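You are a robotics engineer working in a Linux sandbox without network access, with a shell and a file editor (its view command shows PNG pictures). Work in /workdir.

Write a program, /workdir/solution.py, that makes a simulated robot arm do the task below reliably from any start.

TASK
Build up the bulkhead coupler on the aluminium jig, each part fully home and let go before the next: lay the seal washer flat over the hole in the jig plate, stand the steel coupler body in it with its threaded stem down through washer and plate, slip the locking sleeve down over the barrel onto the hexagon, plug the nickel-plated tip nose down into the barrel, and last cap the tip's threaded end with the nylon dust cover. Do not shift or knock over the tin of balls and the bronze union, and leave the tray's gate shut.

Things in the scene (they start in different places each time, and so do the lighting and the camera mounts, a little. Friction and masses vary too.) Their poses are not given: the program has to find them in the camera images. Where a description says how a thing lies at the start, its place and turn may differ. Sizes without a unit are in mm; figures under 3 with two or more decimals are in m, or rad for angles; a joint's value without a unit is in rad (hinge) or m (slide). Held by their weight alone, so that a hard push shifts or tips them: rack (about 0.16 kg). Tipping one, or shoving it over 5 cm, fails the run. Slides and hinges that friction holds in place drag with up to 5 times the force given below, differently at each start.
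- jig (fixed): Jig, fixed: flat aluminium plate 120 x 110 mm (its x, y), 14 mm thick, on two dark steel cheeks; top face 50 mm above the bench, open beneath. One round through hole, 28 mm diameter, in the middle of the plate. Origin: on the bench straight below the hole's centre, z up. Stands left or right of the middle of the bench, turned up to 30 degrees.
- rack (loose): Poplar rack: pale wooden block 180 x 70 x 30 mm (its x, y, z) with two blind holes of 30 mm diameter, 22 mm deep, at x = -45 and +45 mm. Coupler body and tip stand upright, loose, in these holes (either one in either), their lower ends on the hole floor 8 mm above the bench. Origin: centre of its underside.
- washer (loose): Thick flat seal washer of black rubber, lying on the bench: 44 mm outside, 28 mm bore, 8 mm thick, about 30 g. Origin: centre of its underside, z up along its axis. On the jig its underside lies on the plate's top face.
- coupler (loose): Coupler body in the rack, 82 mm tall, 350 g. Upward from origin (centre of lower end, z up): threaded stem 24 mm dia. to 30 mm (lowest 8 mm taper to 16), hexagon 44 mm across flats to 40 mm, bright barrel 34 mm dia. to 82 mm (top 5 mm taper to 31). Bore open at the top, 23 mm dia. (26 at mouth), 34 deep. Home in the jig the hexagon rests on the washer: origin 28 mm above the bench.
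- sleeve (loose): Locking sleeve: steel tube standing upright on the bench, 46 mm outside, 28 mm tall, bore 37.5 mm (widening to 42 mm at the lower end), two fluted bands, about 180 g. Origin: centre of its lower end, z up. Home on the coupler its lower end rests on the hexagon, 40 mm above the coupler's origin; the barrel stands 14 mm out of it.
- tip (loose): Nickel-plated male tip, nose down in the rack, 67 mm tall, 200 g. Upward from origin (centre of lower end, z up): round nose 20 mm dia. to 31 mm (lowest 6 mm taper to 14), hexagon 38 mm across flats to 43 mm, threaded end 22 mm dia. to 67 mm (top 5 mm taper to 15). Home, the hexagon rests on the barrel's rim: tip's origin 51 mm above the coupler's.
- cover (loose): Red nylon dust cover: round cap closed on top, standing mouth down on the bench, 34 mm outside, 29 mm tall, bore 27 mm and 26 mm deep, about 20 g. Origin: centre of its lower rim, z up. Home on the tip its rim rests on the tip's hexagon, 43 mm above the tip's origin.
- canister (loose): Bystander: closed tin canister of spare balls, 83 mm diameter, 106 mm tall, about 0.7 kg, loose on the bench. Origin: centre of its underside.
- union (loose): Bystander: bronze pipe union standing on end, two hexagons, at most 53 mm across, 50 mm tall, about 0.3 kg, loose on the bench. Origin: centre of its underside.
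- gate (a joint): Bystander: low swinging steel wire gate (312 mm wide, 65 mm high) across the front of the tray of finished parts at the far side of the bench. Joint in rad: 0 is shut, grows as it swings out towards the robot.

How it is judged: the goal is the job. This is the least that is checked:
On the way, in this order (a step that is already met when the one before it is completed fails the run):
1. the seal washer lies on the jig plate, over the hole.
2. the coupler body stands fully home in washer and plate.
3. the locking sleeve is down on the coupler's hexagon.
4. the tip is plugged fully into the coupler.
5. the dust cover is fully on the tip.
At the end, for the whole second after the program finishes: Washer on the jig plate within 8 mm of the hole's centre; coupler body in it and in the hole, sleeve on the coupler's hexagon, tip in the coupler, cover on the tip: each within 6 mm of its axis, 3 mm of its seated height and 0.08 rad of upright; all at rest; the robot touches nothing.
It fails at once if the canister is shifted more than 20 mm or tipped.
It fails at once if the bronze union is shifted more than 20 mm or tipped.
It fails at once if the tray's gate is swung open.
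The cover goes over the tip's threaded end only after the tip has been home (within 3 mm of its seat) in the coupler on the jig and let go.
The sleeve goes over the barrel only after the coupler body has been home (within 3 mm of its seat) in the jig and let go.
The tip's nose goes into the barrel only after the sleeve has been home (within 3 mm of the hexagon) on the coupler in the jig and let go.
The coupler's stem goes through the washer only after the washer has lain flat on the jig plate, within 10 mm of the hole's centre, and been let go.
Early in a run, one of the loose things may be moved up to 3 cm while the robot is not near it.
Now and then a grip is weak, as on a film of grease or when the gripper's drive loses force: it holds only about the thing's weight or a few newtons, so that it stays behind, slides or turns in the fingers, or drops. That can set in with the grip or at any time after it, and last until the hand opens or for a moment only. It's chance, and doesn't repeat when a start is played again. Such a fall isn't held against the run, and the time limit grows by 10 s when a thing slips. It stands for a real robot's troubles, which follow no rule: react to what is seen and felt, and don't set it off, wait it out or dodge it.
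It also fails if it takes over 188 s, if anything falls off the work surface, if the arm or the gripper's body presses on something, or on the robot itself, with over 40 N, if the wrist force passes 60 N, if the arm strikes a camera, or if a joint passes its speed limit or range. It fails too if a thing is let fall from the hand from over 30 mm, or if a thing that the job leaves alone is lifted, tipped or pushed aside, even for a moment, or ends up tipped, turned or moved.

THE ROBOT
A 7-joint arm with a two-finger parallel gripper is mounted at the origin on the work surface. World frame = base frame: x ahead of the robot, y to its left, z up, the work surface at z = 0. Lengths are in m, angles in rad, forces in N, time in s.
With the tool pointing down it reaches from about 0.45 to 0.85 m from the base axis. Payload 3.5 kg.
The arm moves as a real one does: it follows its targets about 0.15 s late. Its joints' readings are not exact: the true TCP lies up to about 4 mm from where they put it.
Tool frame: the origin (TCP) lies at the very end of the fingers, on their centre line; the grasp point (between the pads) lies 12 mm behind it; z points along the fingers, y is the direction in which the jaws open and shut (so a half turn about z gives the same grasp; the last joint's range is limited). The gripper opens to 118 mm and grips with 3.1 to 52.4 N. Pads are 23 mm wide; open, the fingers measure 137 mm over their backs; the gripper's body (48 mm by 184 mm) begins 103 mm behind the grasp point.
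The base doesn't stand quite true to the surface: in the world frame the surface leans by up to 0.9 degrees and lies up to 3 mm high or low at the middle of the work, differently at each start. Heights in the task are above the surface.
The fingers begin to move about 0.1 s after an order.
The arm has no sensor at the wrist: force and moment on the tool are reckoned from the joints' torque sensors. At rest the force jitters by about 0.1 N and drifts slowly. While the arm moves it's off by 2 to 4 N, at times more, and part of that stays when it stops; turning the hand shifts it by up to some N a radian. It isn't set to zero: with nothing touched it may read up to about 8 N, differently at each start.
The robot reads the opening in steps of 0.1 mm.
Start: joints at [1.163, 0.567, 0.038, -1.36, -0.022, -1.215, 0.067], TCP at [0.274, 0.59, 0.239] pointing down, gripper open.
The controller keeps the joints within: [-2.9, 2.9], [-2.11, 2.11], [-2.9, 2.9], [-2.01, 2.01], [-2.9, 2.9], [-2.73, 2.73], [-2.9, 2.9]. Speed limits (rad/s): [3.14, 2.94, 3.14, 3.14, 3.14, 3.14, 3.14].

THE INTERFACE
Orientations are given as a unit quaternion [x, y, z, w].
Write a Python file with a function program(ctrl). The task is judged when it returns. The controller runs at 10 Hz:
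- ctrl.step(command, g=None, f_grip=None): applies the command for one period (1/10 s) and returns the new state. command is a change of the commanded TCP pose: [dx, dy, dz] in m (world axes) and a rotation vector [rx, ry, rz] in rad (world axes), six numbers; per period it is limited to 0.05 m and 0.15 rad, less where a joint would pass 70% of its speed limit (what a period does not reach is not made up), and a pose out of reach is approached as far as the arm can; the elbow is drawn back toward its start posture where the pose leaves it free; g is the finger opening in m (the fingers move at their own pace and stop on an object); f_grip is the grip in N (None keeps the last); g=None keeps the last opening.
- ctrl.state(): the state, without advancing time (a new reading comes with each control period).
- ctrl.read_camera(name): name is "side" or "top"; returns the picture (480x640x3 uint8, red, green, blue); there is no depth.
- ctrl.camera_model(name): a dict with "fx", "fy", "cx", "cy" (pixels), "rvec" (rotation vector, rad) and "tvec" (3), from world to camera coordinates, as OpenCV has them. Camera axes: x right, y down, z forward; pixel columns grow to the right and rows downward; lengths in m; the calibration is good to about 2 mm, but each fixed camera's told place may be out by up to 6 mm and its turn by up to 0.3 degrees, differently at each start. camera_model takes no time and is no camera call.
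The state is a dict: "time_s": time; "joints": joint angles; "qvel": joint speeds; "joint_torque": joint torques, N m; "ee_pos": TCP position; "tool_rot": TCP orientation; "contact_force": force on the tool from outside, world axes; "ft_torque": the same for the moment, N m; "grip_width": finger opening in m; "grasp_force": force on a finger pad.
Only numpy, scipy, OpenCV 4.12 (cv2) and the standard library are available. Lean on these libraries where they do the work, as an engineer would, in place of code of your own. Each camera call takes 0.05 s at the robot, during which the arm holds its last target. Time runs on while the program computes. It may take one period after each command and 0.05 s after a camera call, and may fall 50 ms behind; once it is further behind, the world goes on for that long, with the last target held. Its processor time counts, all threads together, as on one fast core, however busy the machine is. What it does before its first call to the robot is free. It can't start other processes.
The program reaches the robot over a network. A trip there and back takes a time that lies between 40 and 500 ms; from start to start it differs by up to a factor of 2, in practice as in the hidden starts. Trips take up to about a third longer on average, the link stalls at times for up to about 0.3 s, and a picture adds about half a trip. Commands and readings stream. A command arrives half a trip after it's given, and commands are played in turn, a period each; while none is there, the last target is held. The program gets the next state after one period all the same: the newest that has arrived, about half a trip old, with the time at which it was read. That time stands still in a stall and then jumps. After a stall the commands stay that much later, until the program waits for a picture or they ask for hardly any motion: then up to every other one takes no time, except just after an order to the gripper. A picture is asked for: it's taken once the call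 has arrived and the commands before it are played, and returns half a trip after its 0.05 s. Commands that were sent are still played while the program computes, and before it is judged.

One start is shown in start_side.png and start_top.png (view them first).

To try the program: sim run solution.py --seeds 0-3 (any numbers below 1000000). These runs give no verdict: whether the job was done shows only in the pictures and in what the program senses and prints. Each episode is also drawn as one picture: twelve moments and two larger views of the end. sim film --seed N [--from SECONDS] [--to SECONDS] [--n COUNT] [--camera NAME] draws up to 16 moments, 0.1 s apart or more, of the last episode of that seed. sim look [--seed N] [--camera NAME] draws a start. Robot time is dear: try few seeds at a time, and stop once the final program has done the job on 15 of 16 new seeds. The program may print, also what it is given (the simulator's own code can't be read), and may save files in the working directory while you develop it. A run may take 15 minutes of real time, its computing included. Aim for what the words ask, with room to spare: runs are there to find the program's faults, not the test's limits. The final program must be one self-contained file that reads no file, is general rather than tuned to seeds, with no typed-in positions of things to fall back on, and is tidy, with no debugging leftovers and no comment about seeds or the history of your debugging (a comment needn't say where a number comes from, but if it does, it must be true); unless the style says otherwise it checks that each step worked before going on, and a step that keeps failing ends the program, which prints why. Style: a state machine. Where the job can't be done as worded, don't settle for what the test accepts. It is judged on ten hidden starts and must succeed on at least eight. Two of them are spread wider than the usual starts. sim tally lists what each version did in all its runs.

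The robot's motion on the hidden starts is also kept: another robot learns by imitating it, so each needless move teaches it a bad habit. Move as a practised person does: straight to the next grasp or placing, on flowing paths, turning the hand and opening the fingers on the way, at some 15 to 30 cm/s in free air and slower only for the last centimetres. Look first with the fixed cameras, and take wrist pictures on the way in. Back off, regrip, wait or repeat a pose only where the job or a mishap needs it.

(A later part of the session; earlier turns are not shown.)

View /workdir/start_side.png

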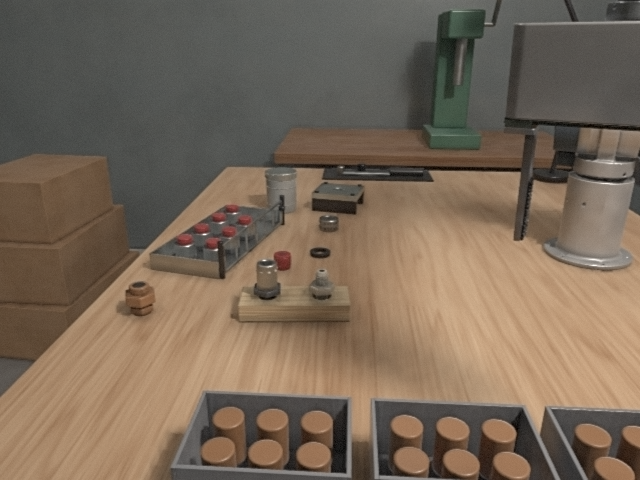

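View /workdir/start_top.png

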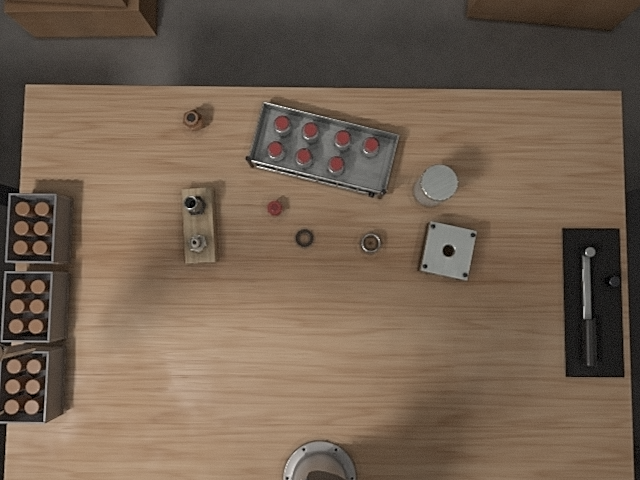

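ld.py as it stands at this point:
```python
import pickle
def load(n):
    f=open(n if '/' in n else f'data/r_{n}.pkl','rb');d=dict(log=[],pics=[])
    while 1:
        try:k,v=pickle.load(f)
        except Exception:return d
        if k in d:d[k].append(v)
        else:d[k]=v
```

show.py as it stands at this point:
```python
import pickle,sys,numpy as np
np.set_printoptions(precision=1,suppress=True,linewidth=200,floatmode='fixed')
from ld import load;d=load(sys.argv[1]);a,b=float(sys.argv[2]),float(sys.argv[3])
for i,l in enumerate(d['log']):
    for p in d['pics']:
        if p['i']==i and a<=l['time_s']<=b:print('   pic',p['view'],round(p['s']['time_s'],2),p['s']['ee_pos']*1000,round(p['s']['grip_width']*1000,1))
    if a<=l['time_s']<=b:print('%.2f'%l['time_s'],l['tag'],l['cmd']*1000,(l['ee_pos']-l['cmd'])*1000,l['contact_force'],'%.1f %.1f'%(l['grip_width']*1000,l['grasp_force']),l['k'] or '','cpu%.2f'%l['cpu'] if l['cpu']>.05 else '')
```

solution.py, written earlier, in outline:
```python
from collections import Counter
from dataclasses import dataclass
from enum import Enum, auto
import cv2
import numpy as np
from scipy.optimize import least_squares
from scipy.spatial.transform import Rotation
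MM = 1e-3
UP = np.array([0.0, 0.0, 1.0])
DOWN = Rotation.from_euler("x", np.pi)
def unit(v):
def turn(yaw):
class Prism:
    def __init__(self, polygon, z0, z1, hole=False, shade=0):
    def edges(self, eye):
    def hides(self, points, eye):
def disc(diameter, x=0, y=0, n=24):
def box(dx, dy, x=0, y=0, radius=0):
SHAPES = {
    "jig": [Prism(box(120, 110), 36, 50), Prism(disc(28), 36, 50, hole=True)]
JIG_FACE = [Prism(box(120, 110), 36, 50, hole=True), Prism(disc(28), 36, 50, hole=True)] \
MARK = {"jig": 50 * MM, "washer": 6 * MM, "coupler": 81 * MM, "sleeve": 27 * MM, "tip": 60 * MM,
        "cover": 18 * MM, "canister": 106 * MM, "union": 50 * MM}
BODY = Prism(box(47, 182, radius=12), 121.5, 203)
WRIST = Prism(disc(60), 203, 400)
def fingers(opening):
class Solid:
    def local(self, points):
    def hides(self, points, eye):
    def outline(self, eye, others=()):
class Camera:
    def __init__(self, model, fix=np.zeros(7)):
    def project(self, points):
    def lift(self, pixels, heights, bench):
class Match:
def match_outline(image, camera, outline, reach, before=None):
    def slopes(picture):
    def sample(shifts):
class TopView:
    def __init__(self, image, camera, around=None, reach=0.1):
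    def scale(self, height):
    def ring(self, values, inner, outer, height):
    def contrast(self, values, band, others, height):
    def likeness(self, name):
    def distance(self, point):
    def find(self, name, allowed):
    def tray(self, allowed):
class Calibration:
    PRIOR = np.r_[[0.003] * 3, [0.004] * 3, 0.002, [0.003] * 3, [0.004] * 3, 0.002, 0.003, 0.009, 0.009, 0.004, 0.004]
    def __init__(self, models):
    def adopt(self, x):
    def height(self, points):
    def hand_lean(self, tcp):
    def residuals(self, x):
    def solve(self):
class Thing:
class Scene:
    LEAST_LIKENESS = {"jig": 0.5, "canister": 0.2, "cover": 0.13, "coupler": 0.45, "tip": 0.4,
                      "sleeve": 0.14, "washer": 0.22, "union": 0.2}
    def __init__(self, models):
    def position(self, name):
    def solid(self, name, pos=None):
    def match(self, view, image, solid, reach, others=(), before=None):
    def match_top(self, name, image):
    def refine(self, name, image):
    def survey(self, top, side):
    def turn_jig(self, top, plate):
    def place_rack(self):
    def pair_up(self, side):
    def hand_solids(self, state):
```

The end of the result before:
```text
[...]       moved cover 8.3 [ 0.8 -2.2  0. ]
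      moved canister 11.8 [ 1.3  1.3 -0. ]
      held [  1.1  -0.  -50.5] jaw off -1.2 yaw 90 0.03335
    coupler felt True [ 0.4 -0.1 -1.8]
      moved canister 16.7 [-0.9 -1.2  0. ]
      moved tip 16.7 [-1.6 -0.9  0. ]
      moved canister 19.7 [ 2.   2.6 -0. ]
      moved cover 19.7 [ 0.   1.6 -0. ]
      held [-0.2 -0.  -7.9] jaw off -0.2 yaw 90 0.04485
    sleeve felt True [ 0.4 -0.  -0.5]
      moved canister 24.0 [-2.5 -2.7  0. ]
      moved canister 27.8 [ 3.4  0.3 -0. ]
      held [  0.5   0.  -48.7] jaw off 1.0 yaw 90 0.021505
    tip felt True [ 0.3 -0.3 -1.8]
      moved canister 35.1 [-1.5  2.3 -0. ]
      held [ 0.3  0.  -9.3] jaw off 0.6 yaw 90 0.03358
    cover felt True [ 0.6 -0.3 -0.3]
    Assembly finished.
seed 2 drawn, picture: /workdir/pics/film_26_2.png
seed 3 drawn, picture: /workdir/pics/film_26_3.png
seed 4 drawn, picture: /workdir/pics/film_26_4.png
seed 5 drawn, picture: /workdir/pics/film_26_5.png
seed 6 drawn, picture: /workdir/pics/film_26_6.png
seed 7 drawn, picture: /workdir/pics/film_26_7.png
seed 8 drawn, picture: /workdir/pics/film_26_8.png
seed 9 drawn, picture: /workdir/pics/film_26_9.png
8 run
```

```bash
cd /workdir; cat > pk.py <<'E'
import sys,numpy as np
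from ld import load
for n in sys.argv[1:]:
    d=load(n);L=d['log'];F=np.array([l['contact_force'] for l in L]);F0=np.median(F,0);m=np.linalg.norm(F-F0,axis=1);o={}
    for l,v in zip(L,m):
        if v>12:o[l['tag']]=max(o.get(l['tag'],(0,0)),(round(v),round(l['time_s'],1)))
    print(n,{k:(int(a),float(b)) for k,(a,b) in o.items()})
E
python3 pk.py 86384 79726 09411 85548 47880 24542 84768 19712; python3 show.py 79726 6.8 9;echo; python3 show.py 85548 5.3 7; echo; python3 show.py 24542 4.5 6.4;echo; python3 show.py 19712 7 8.5
```

```text
86384 {'insert:washer': (20, 9.5), 'release:washer': (37, 9.6), 'approach:coupler': (12, 10.1), 'insert:coupler': (22, 18.6), 'release:coupler': (22, 18.7), 'insert:sleeve': (21, 26.3), 'release:sleeve': (19, 26.4), 'insert:tip': (20, 35.5), 'release:tip': (20, 35.6), 'insert:cover': (21, 42.5), 'release:cover': (20, 42.6)}
79726 {'insert:washer': (35, 8.0)}
09411 {'insert:washer': (18, 8.1), 'release:washer': (15, 8.3), 'insert:coupler': (18, 16.7), 'release:coupler': (24, 16.8), 'insert:sleeve': (25, 23.4), 'release:sleeve': (25, 23.5), 'insert:tip': (24, 31.9), 'release:tip': (22, 32.0), 'insert:cover': (19, 39.4), 'release:cover': (19, 39.5)}
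85548 {'approach:washer': (50, 6.0), 'grasp:washer': (33, 6.3), 'carry:washer': (19, 6.8), 'insert:washer': (21, 9.6), 'release:washer': (57, 11.1), 'approach:coupler': (54, 11.3), 'release:coupler': (16, 19.8), 'insert:sleeve': (20, 26.5), 'release:sleeve': (19, 26.6)}
47880 {'insert:washer': (16, 8.0), 'release:washer': (15, 8.1), 'insert:coupler': (20, 16.7), 'release:coupler': (20, 16.8), 'insert:sleeve': (12, 24.1), 'release:sleeve': (18, 24.2), 'insert:tip': (18, 32.6), 'release:tip': (22, 32.7), 'insert:cover': (18, 40.2), 'release:cover': (20, 40.3)}
24542 {'approach:washer': (49, 5.9), 'grasp:washer': (37, 6.1), 'carry:washer': (17, 6.6), 'insert:washer': (45, 8.9), 'release:washer': (43, 10.3), 'approach:coupler': (43, 10.4), 'insert:coupler': (21, 17.5), 'release:coupler': (20, 17.6), 'insert:tip': (21, 33.5), 'release:tip': (23, 33.6), 'insert:cover': (18, 39.8), 'release:cover': (20, 39.9)}
84768 {'release:coupler': (19, 18.0), 'insert:sleeve': (22, 25.1), 'release:sleeve': (22, 25.2), 'insert:tip': (21, 34.5), 'release:tip': (23, 34.6), 'insert:cover': (19, 42.2), 'release:cover': (20, 42.3)}
19712 {'insert:washer': (36, 8.0), 'release:washer': (49, 8.1), 'approach:coupler': (28, 8.5), 'insert:sleeve': (13, 23.8), 'insert:cover': (15, 38.7), 'release:cover': (17, 38.8)}
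6.81 carry:washer [ 518.8 -224.2   67.2] [-10.3  32.7  11.9] [-0.1  0.6 -0.2] 42.8 25.0  
6.91 carry:washer [ 519.7 -228.1   60.7] [-7.5 18.2 15.0] [ 0.3  0.6 -0.1] 42.8 25.0  
7.00 insert:washer [ 519.7 -228.1   57.7] [-5.3  7.0 13.7] [ 0.2 -0.5  1.0] 43.0 9.9 {'g': np.float64(0.033999999999999996), 'f_grip': 10.0} 
7.11 insert:washer [ 519.8 -228.1   54.7] [-4.4  2.6 10.0] [-0.2 -0.8  0.4] 43.4 10.0  
7.21 insert:washer [ 519.8 -228.1   52.7] [-2.5  1.5  7.2] [1.0 0.2 0.4] 43.4 10.0  
7.31 insert:washer [ 519.8 -228.1   50.5] [-0.2  0.8  6.7] [ 0.2 -0.4 -0.4] 43.4 10.0  
7.32 insert:washer [ 519.8 -228.1   49.3] [-0.1  0.7  7.8] [ 0.1 -0.1 -0.1] 43.4 10.0  
7.51 insert:washer [ 519.8 -228.1   48.1] [ 3.3 -0.4  5.7] [-0.1 -0.3 -0.7] 43.4 10.0  
7.60 insert:washer [ 519.9 -228.1   46.9] [ 2.7 -0.5  5.5] [ 0.4 -0.5  0.1] 43.4 10.0  
7.70 insert:washer [ 519.9 -228.1   45.7] [ 1.5 -0.2  5.0] [ 0.8 -0.2  0.4] 43.4 10.0  
7.79 insert:washer [ 519.9 -228.1   44.7] [ 1.0 -0.0  4.6] [ 0.7  0.1 -0.1] 43.4 10.0  
7.91 insert:washer [ 519.9 -228.1   44.7] [ 0.8 -0.0  3.5] [-0.4  2.5 18.0] 43.4 10.0  
8.01 insert:washer [ 519.8 -228.1   48.3] [ 0.9 -0.2 -0.6] [-3.6  5.4 34.7] 43.4 21.4  

5.38 approach:washer [625.3  -0.8   7.8] [ 2.4 12.3 24.3] [ 2.8 -9.6 -0.7] 73.9 0.0  
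5.49 approach:washer [625.3  -0.7   3.4] [ 3.6  4.0 20.0] [  2.8 -10.8  -1.9] 73.9 0.0  
5.59 approach:washer [625.3  -0.7   1.1] [ 5.4 -0.6 16.4] [  3.3 -11.8  -0.8] 73.9 0.0  
5.69 approach:washer [625.3  -0.7  -0.1] [ 3.7  0.6 10.0] [  3.0 -11.0  -1.0] 73.9 0.0  
5.78 approach:washer [625.3  -0.7  -0.7] [2.2 0.8 5.7] [  2.9 -11.1  -0.1] 73.9 0.0  
5.89 approach:washer [625.3  -0.7  -0.7] [1.2 0.6 2.4] [  2.7 -10.8   0.0] 73.9 0.0  
5.99 approach:washer [625.3  -0.7  -0.7] [1.0 0.4 1.4] [-7.2 -1.9 47.3] 73.9 23.6  
6.08 approach:washer [625.3  -0.7   0.7] [1.0 0.4 0.0] [-6.1 -3.9 42.2] 73.9 21.1  
6.19 approach:washer [625.3  -0.7   1.7] [ 1.0  0.4 -0.9] [-5.9 -4.6 40.6] 73.9 20.2  
6.29 grasp:washer [625.3  -0.7   1.7] [ 1.1  0.4 -0.9] [-3.6 -5.8 31.0] 73.9 15.6 {'g': np.float64(0.033999999999999996), 'f_grip': 10.0} 
   pic top 6.51 [627.3  -1.4   0.9] 61.5
   pic side 6.72 [627.4  -1.7   0.9] 43.6
6.82 carry:washer [625.3  -0.7   5.5] [ 2.0 -1.0 -4.6] [ 4.0 -9.9 17.7] 43.6 13.6 {'g': np.float64(0.033999999999999996), 'f_grip': 25.0} cpu0.07
6.92 carry:washer [625.3  -0.9  17.3] [  2.1  -0.8 -16.3] [  3.9 -10.3  11.6] 42.9 26.4  

4.53 approach:washer [562.5 -11.3  53.5] [-0.1 11.6  4.9] [-4.2 -6.1  0.0] 73.9 0.0  
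4.62 approach:washer [562.7 -26.9  47.7] [ 1.8 24.9 10.0] [-4.3 -4.9  0.7] 73.9 0.0  
4.72 approach:washer [562.9 -49.2  41.4] [ 3.7 39.8 14.1] [-3.0 -4.6  1.1] 73.9 0.0  
4.82 approach:washer [563.2 -69.9  35.7] [ 3.4 47.7 16.4] [-4.0 -5.1  2.1] 73.9 0.0  
4.92 approach:washer [563.4 -84.2  30.4] [ 4.4 42.5 17.8] [-3.3 -6.5  0.6] 73.9 0.0  
5.02 approach:washer [563.5 -93.2  24.4] [ 4.6 30.8 18.3] [-3.5 -6.4  1.8] 73.9 0.0  
5.12 approach:washer [563.5 -96.2  17.5] [ 4.3 17.1 19.4] [-3.9 -5.8  1.7] 73.9 0.0  
5.22 approach:washer [563.5 -96.1  10.5] [ 4.4  5.9 20.3] [-4.0 -6.8  1.0] 73.9 0.0  
5.32 approach:washer [563.5 -96.1   6.0] [ 2.8  1.0 16.6] [-4.6 -7.0  0.7] 73.9 0.0  
5.42 approach:washer [563.5 -96.0   3.8] [ 1.5  0.3 10.5] [-3.4 -6.2  0.2] 73.9 0.0  
5.52 approach:washer [563.5 -96.0   2.6] [0.8 0.6 5.7] [-3.6 -5.7 -0.0] 73.9 0.0  
5.62 approach:washer [563.5 -96.0   2.0] [0.5 0.7 3.0] [-4.2 -6.0  0.1] 73.9 0.0  
5.70 approach:washer [563.5 -96.0   2.0] [0.5 0.6 1.6] [-3.4 -6.2  0.2] 73.9 0.0  
5.82 approach:washer [563.5 -96.0   2.0] [0.3 0.4 0.3] [-5.1 -4.5 10.9] 73.9 5.2  
5.92 approach:washer [563.5 -96.0   2.3] [ 0.4  0.4 -0.2] [-14.5   2.3  46.8] 73.9 23.1  
6.02 approach:washer [563.5 -96.0   3.3] [ 0.4  0.4 -1.1] [-10.8  -0.5  39.1] 73.9 19.2  
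6.12 grasp:washer [563.5 -96.0   3.3] [ 0.4  0.4 -1.1] [-10.2  -1.1  35.8] 73.9 17.6 {'g': np.float64(0.033999999999999996), 'f_grip': 10.0} 

7.01 carry:washer [ 567.0 -326.6   70.1] [-8.9 30.5 14.7] [-2.9  0.4 -2.5] 42.8 25.0  
7.11 carry:washer [ 568.0 -330.8   63.9] [-6.2 17.0 16.8] [-0.8 -0.4 -2.5] 42.8 25.0  
7.21 insert:washer [ 568.0 -330.8   60.9] [-2.7  6.3 14.0] [-0.8 -0.4 -2.5] 43.2 10.0 {'g': np.float64(0.033999999999999996), 'f_grip': 10.0} 
7.31 insert:washer [ 567.9 -330.8   57.9] [-1.8  2.3  9.9] [-1.2  0.5 -2.9] 43.2 10.0  
7.41 insert:washer [ 567.9 -330.8   54.9] [-2.3  1.9  8.1] [-1.6  0.6 -2.5] 43.2 10.0  
7.51 insert:washer [ 567.9 -330.8   53.2] [-0.2  0.9  7.1] [-1.7  0.5 -2.4] 43.2 10.0  
7.60 insert:washer [ 567.9 -330.8   52.0] [1.3 0.2 6.2] [-1.5  0.4 -2.1] 43.2 10.0  
7.70 insert:washer [ 567.9 -330.8   50.8] [ 2.5 -0.5  5.6] [-1.4  0.7 -2.1] 43.2 10.0  
7.81 insert:washer [ 567.9 -330.8   49.6] [ 2.7 -0.8  5.1] [-1.6  0.5 -2.0] 43.2 10.0  
7.91 insert:washer [ 567.9 -330.8   48.4] [ 2.0 -0.5  4.9] [-1.8  3.7 16.8] 43.2 17.0  
8.01 insert:washer [ 567.9 -330.8   53.4] [ 1.9 -0.6 -0.1] [-6.1  8.0 32.3] 43.2 23.5  
8.10 release:washer [ 567.9 -330.8   53.4] [ 1.9 -0.6 -0.1] [-10.9  11.7  44.4] 43.2 29.1 {'g': np.float64(0.062), 'f_grip': None}
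```

```bash
cd /workdir; cat > rp.py <<'E'
import sys,glob,numpy as np
from ld import load
from solution import *
np.set_printoptions(precision=1,suppress=True,linewidth=220,floatmode='fixed')
def replay(d,verbose=True,upto=99):
    S=Scene(d['m']);P=d['pics'];S.survey(P[0]['im'],P[1]['im']);snaps=[];lab={'top':[],'side':[]}
    for p in P[2:2+upto]:
        yaw=(Rotation.from_quat(p['s']['tool_rot'])*DOWN).as_euler('ZYX')[0];n=len(S.cal.hand[p['view']])
        S.sight_hand(p['view'],p['im'],p['s'],p['view']=='side' and abs(np.sin(yaw))>.85);S.cal.solve();snaps.append(S.cal.x.copy())
        lab[p['view']]+=[p['tag']+('' if k==0 else ' pads') for k in range(len(S.cal.hand[p['view']])-n)]
    return S,snaps,lab
if __name__=='__main__':
  for n in sys.argv[1:]:
    d=load(n);S,sn,lab=replay(d);c=S.cal;xf=c.x.copy()
    r=c.residuals(xf)[19:].reshape(-1,2);k=0;print('==',n,'lean',c.lean*1000)
    for v in('top','side'):
        h=c.hand[v];print(v,'; '.join('%s %.1f %.1f'%(l,*(r[k+i]*h[i,8:])) for i,l in enumerate(lab[v])));k+=len(h)
    print('pairs',[(int(h*1000),*x.round(1).tolist()) for h,x in zip(c.pairs[:,2],r[k:]*c.pairs[:,5:])])
    wf=S.position('washer');jf=S.position('jig')
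    for i in (0,1,3,5):
        if i<len(sn):c.adopt(sn[i]);print('  after',i,'washer',(S.position('washer')-wf)*1000,'jig',(S.position('jig')-jf)*1000)
    c.adopt(xf);print('final washer',wf*1000,'speed at look',[np.abs(p['s']['qvel']).max().round(3) for p in d['pics'][2:4]])
E
python3 rp.py 85548 24542 86384 09411 47880
```

```text
== 85548 lean [ 2.8 -0.4]
top inspect:washer 0.1 0.2; grasp:coupler 0.0 0.1; grasp:tip -0.1 -0.2
side inspect:washer -0.4 1.0; inspect:washer pads -0.3 0.9; inspect:washer pads -0.1 0.7; grasp:washer 0.1 0.3; release:washer 0.2 0.0; release:washer pads 0.0 4.4; grasp:coupler 0.5 -0.0; grasp:coupler pads 0.1 -1.5; release:coupler 0.1 0.1; release:coupler pads 0.0 3.7; grasp:sleeve -0.4 0.5; grasp:sleeve pads -0.1 -0.4; release:sleeve -0.1 -0.6; release:sleeve pads 0.0 3.9; grasp:tip -0.0 -0.2; grasp:tip pads -0.2 -1.7; release:tip 0.1 0.0; release:tip pads -0.3 -0.7; grasp:cover 0.1 -0.1; grasp:cover pads 0.3 -0.9; release:cover 0.0 -0.1; release:cover pads -0.3 -1.3; withdraw:cover -0.0 -2.9; withdraw:cover pads 2.0 -2.7
pairs [(50, 0.2, 0.0), (6, 0.2, -0.5), (18, -0.1, 0.0), (106, 0.0, 0.3), (27, -0.1, -0.1), (89, 0.0, 0.1), (68, -0.3, -0.0)]
  after 0 washer [ 0.4  3.4 -1.2] jig [ 0.5  3.8 -3.1]
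  after 1 washer [ 0.5  0.9 -1.9] jig [ 0.5  1.1 -3.7]
  after 3 washer [ 0.4  0.9 -1.4] jig [ 0.4  1.4 -2.9]
  after 5 washer [ 0.2  0.8 -0.9] jig [-0.0  1.4 -1.0]
final washer [624.8  -1.5  -1.2] speed at look [np.float64(0.096), np.float64(0.005)]
== 24542 lean [1.5 0.1]
top inspect:washer -0.0 -0.1; grasp:coupler 0.0 -0.4; grasp:sleeve 0.2 0.4; grasp:tip -0.2 -0.1; grasp:cover 0.0 0.7
side inspect:washer -0.2 0.0; inspect:washer pads -0.1 0.0; inspect:washer pads -0.3 0.5; grasp:washer 0.2 0.1; grasp:washer pads 0.0 -0.5; release:washer 0.2 0.6; release:washer pads -0.1 2.3; grasp:coupler 0.2 0.5; grasp:coupler pads 0.5 -2.6; release:coupler 0.0 -0.7; release:coupler pads 0.3 0.8; grasp:sleeve 0.1 -0.3; grasp:sleeve pads -0.0 -2.0; release:sleeve 0.3 0.3; release:sleeve pads 0.3 -0.1; grasp:tip 0.1 0.0; grasp:tip pads -0.2 -1.4; release:tip -0.8 0.3; release:tip pads 0.2 -0.3; grasp:cover 0.0 0.3; grasp:cover pads -0.2 0.0; release:cover 0.2 -0.0; release:cover pads -0.1 -0.5; withdraw:cover -3.0 -2.0; withdraw:cover pads -0.3 -2.8
pairs [(50, -0.1, 0.2), (6, 0.0, -0.3), (18, 0.3, -0.1), (106, 0.1, 0.1), (27, 0.1, -0.0), (89, -0.1, -0.0), (68, -0.5, 0.1)]
  after 0 washer [ 0.6 -0.3 -0.2] jig [ 0.7 -0.5 -0.3]
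  after 1 washer [ 0.6  0.3 -0.0] jig [ 0.7  0.2 -0.1]
  after 3 washer [0.3 0.3 0.1] jig [0.4 0.2 0.1]
  after 5 washer [ 0.4  0.5 -0.2] jig [ 0.5  0.3 -0.7]
final washer [562.9 -96.3  -0.5] speed at look [np.float64(0.119), np.float64(0.014)]
== 86384 lean [ 0.4 -3.0]
top inspect:washer -0.3 -0.3; release:washer 0.1 -0.2; release:coupler -0.0 -0.5; grasp:sleeve -1.8 0.9; release:sleeve -0.0 0.3; release:tip 0.3 -0.1; grasp:cover 1.8 -0.2; release:cover 0.0 0.2
side inspect:washer -0.3 -0.1; inspect:washer pads -0.3 -0.1; inspect:washer pads -0.3 -0.7; grasp:washer 0.1 -0.1; grasp:washer pads -0.1 1.9; release:washer 0.0 0.1; release:washer pads -0.1 0.7; grasp:coupler 0.1 -0.1; grasp:coupler pads 1.5 -2.1; release:coupler 0.1 0.1; release:coupler pads 0.0 -0.9; grasp:sleeve -0.4 0.2; grasp:sleeve pads 0.5 -3.1; release:sleeve 0.4 0.3; release:sleeve pads 0.6 -0.6; grasp:tip -0.2 0.4; grasp:tip pads -0.0 -1.2; release:tip -0.1 -0.3; release:tip pads 0.0 -0.5; grasp:cover -0.2 0.7; grasp:cover pads -0.1 -1.5; release:cover -0.2 -0.2; release:cover pads 0.0 0.0
pairs [(50, -0.6, -0.0), (6, 0.0, -0.4), (18, 0.1, -0.5), (106, 0.8, 0.5), (27, -0.1, 0.4), (89, -0.3, -0.2), (68, 0.4, 0.3)]
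  after 0 washer [1.2 3.7 1.8] jig [1.9 3.9 2.7]
  after 1 washer [1.5 0.6 0.9] jig [1.8 1.3 1.8]
  after 3 washer [1.1 0.7 0.7] jig [1.5 1.7 1.8]
  after 5 washer [0.9 0.1 0.3] jig [0.4 0.6 0.3]
final washer [628.1 -75.2  -1.0] speed at look [np.float64(0.014), np.float64(0.003)]
== 09411 lean [ 3.6 -0.9]
top inspect:washer -0.3 -0.5; grasp:washer -0.1 0.2; release:washer 0.0 -0.2; release:coupler 0.3 -0.2; grasp:sleeve 0.4 2.6; release:sleeve -0.1 0.0; release:tip -0.2 0.2; release:cover 0.0 -0.0
side inspect:washer -0.1 0.2; inspect:washer pads -0.3 0.2; inspect:washer pads -0.3 0.5; grasp:washer -0.1 1.7; grasp:washer pads -0.3 1.2; release:washer 0.0 -0.7; release:washer pads -0.0 0.3; grasp:coupler 0.0 -0.6; grasp:coupler pads 1.5 0.7; release:coupler 0.1 -0.4; release:coupler pads -0.1 0.3; grasp:sleeve -0.3 -0.1; grasp:sleeve pads 0.2 0.1; release:sleeve 0.1 -0.1; release:sleeve pads 0.2 0.3; grasp:tip -0.5 -0.5; grasp:tip pads -0.1 0.3; release:tip 0.4 0.6; release:tip pads -0.0 0.4; grasp:cover -0.3 -0.0; grasp:cover pads -0.0 0.8; release:cover 0.2 0.7; release:cover pads -0.0 -0.0; withdraw:cover -0.1 -2.7; withdraw:cover pads 0.0 -3.1
pairs [(50, -0.2, 0.0), (6, 0.1, -0.5), (18, -0.1, 0.0), (106, 0.0, -0.1), (27, 0.5, 0.4), (89, 0.6, -0.2), (68, -0.1, 0.9)]
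  after 0 washer [-0.1 -2.4 -0.6] jig [ 0.0 -2.8 -0.0]
  after 1 washer [0.2 1.6 0.8] jig [0.4 1.0 1.4]
  after 3 washer [ 0.3  1.4 -0.5] jig [0.5 1.1 0.4]
  after 5 washer [ 0.2  1.3 -0.4] jig [0.2 1.0 0.9]
final washer [470.3  50.2   3.8] speed at look [np.float64(0.009), np.float64(0.005)]
== 47880 lean [-0.2 -0.9]
top release:washer 0.1 0.2; release:coupler -0.0 0.0; release:sleeve 0.0 0.2; release:tip 0.0 0.0; release:cover 0.0 0.0
side inspect:washer 0.1 0.1; inspect:washer pads -0.1 0.1; inspect:washer pads -0.1 0.7; grasp:washer -0.1 1.6; grasp:washer pads -0.2 0.4; release:washer 0.2 -0.1; release:washer pads 0.6 -1.2; grasp:coupler 0.2 -0.5; grasp:coupler pads -0.0 0.3; release:coupler -0.4 -0.3; release:coupler pads -0.1 0.3; grasp:sleeve 0.3 1.2; release:sleeve -0.5 -0.2; release:sleeve pads -0.1 0.2; grasp:tip 0.0 -0.2; grasp:tip pads 0.1 -1.5; release:tip -0.4 0.2; release:tip pads -0.1 -0.1; grasp:cover -0.2 -0.0; grasp:cover pads -0.4 0.6; release:cover 0.1 0.4; release:cover pads 0.6 0.1; withdraw:cover 0.1 -3.1; withdraw:cover pads 0.2 -3.4
pairs [(50, 0.4, 0.3), (6, -0.1, -0.4), (18, -0.4, 0.3), (106, 0.4, 0.1), (27, 0.2, -0.4), (89, -0.1, 0.3), (68, -0.2, -0.1)]
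  after 0 washer [0.3 2.8 1.3] jig [0.8 2.3 1.5]
  after 1 washer [0.3 2.8 1.3] jig [0.8 2.3 1.5]
  after 3 washer [0.3 3.4 0.8] jig [0.9 3.0 1.1]
  after 5 washer [0.1 0.6 0.4] jig [0.2 0.1 0.9]
final washer [518.2 139.1   3.4] speed at look [np.float64(0.013), np.float64(0.022)]
```

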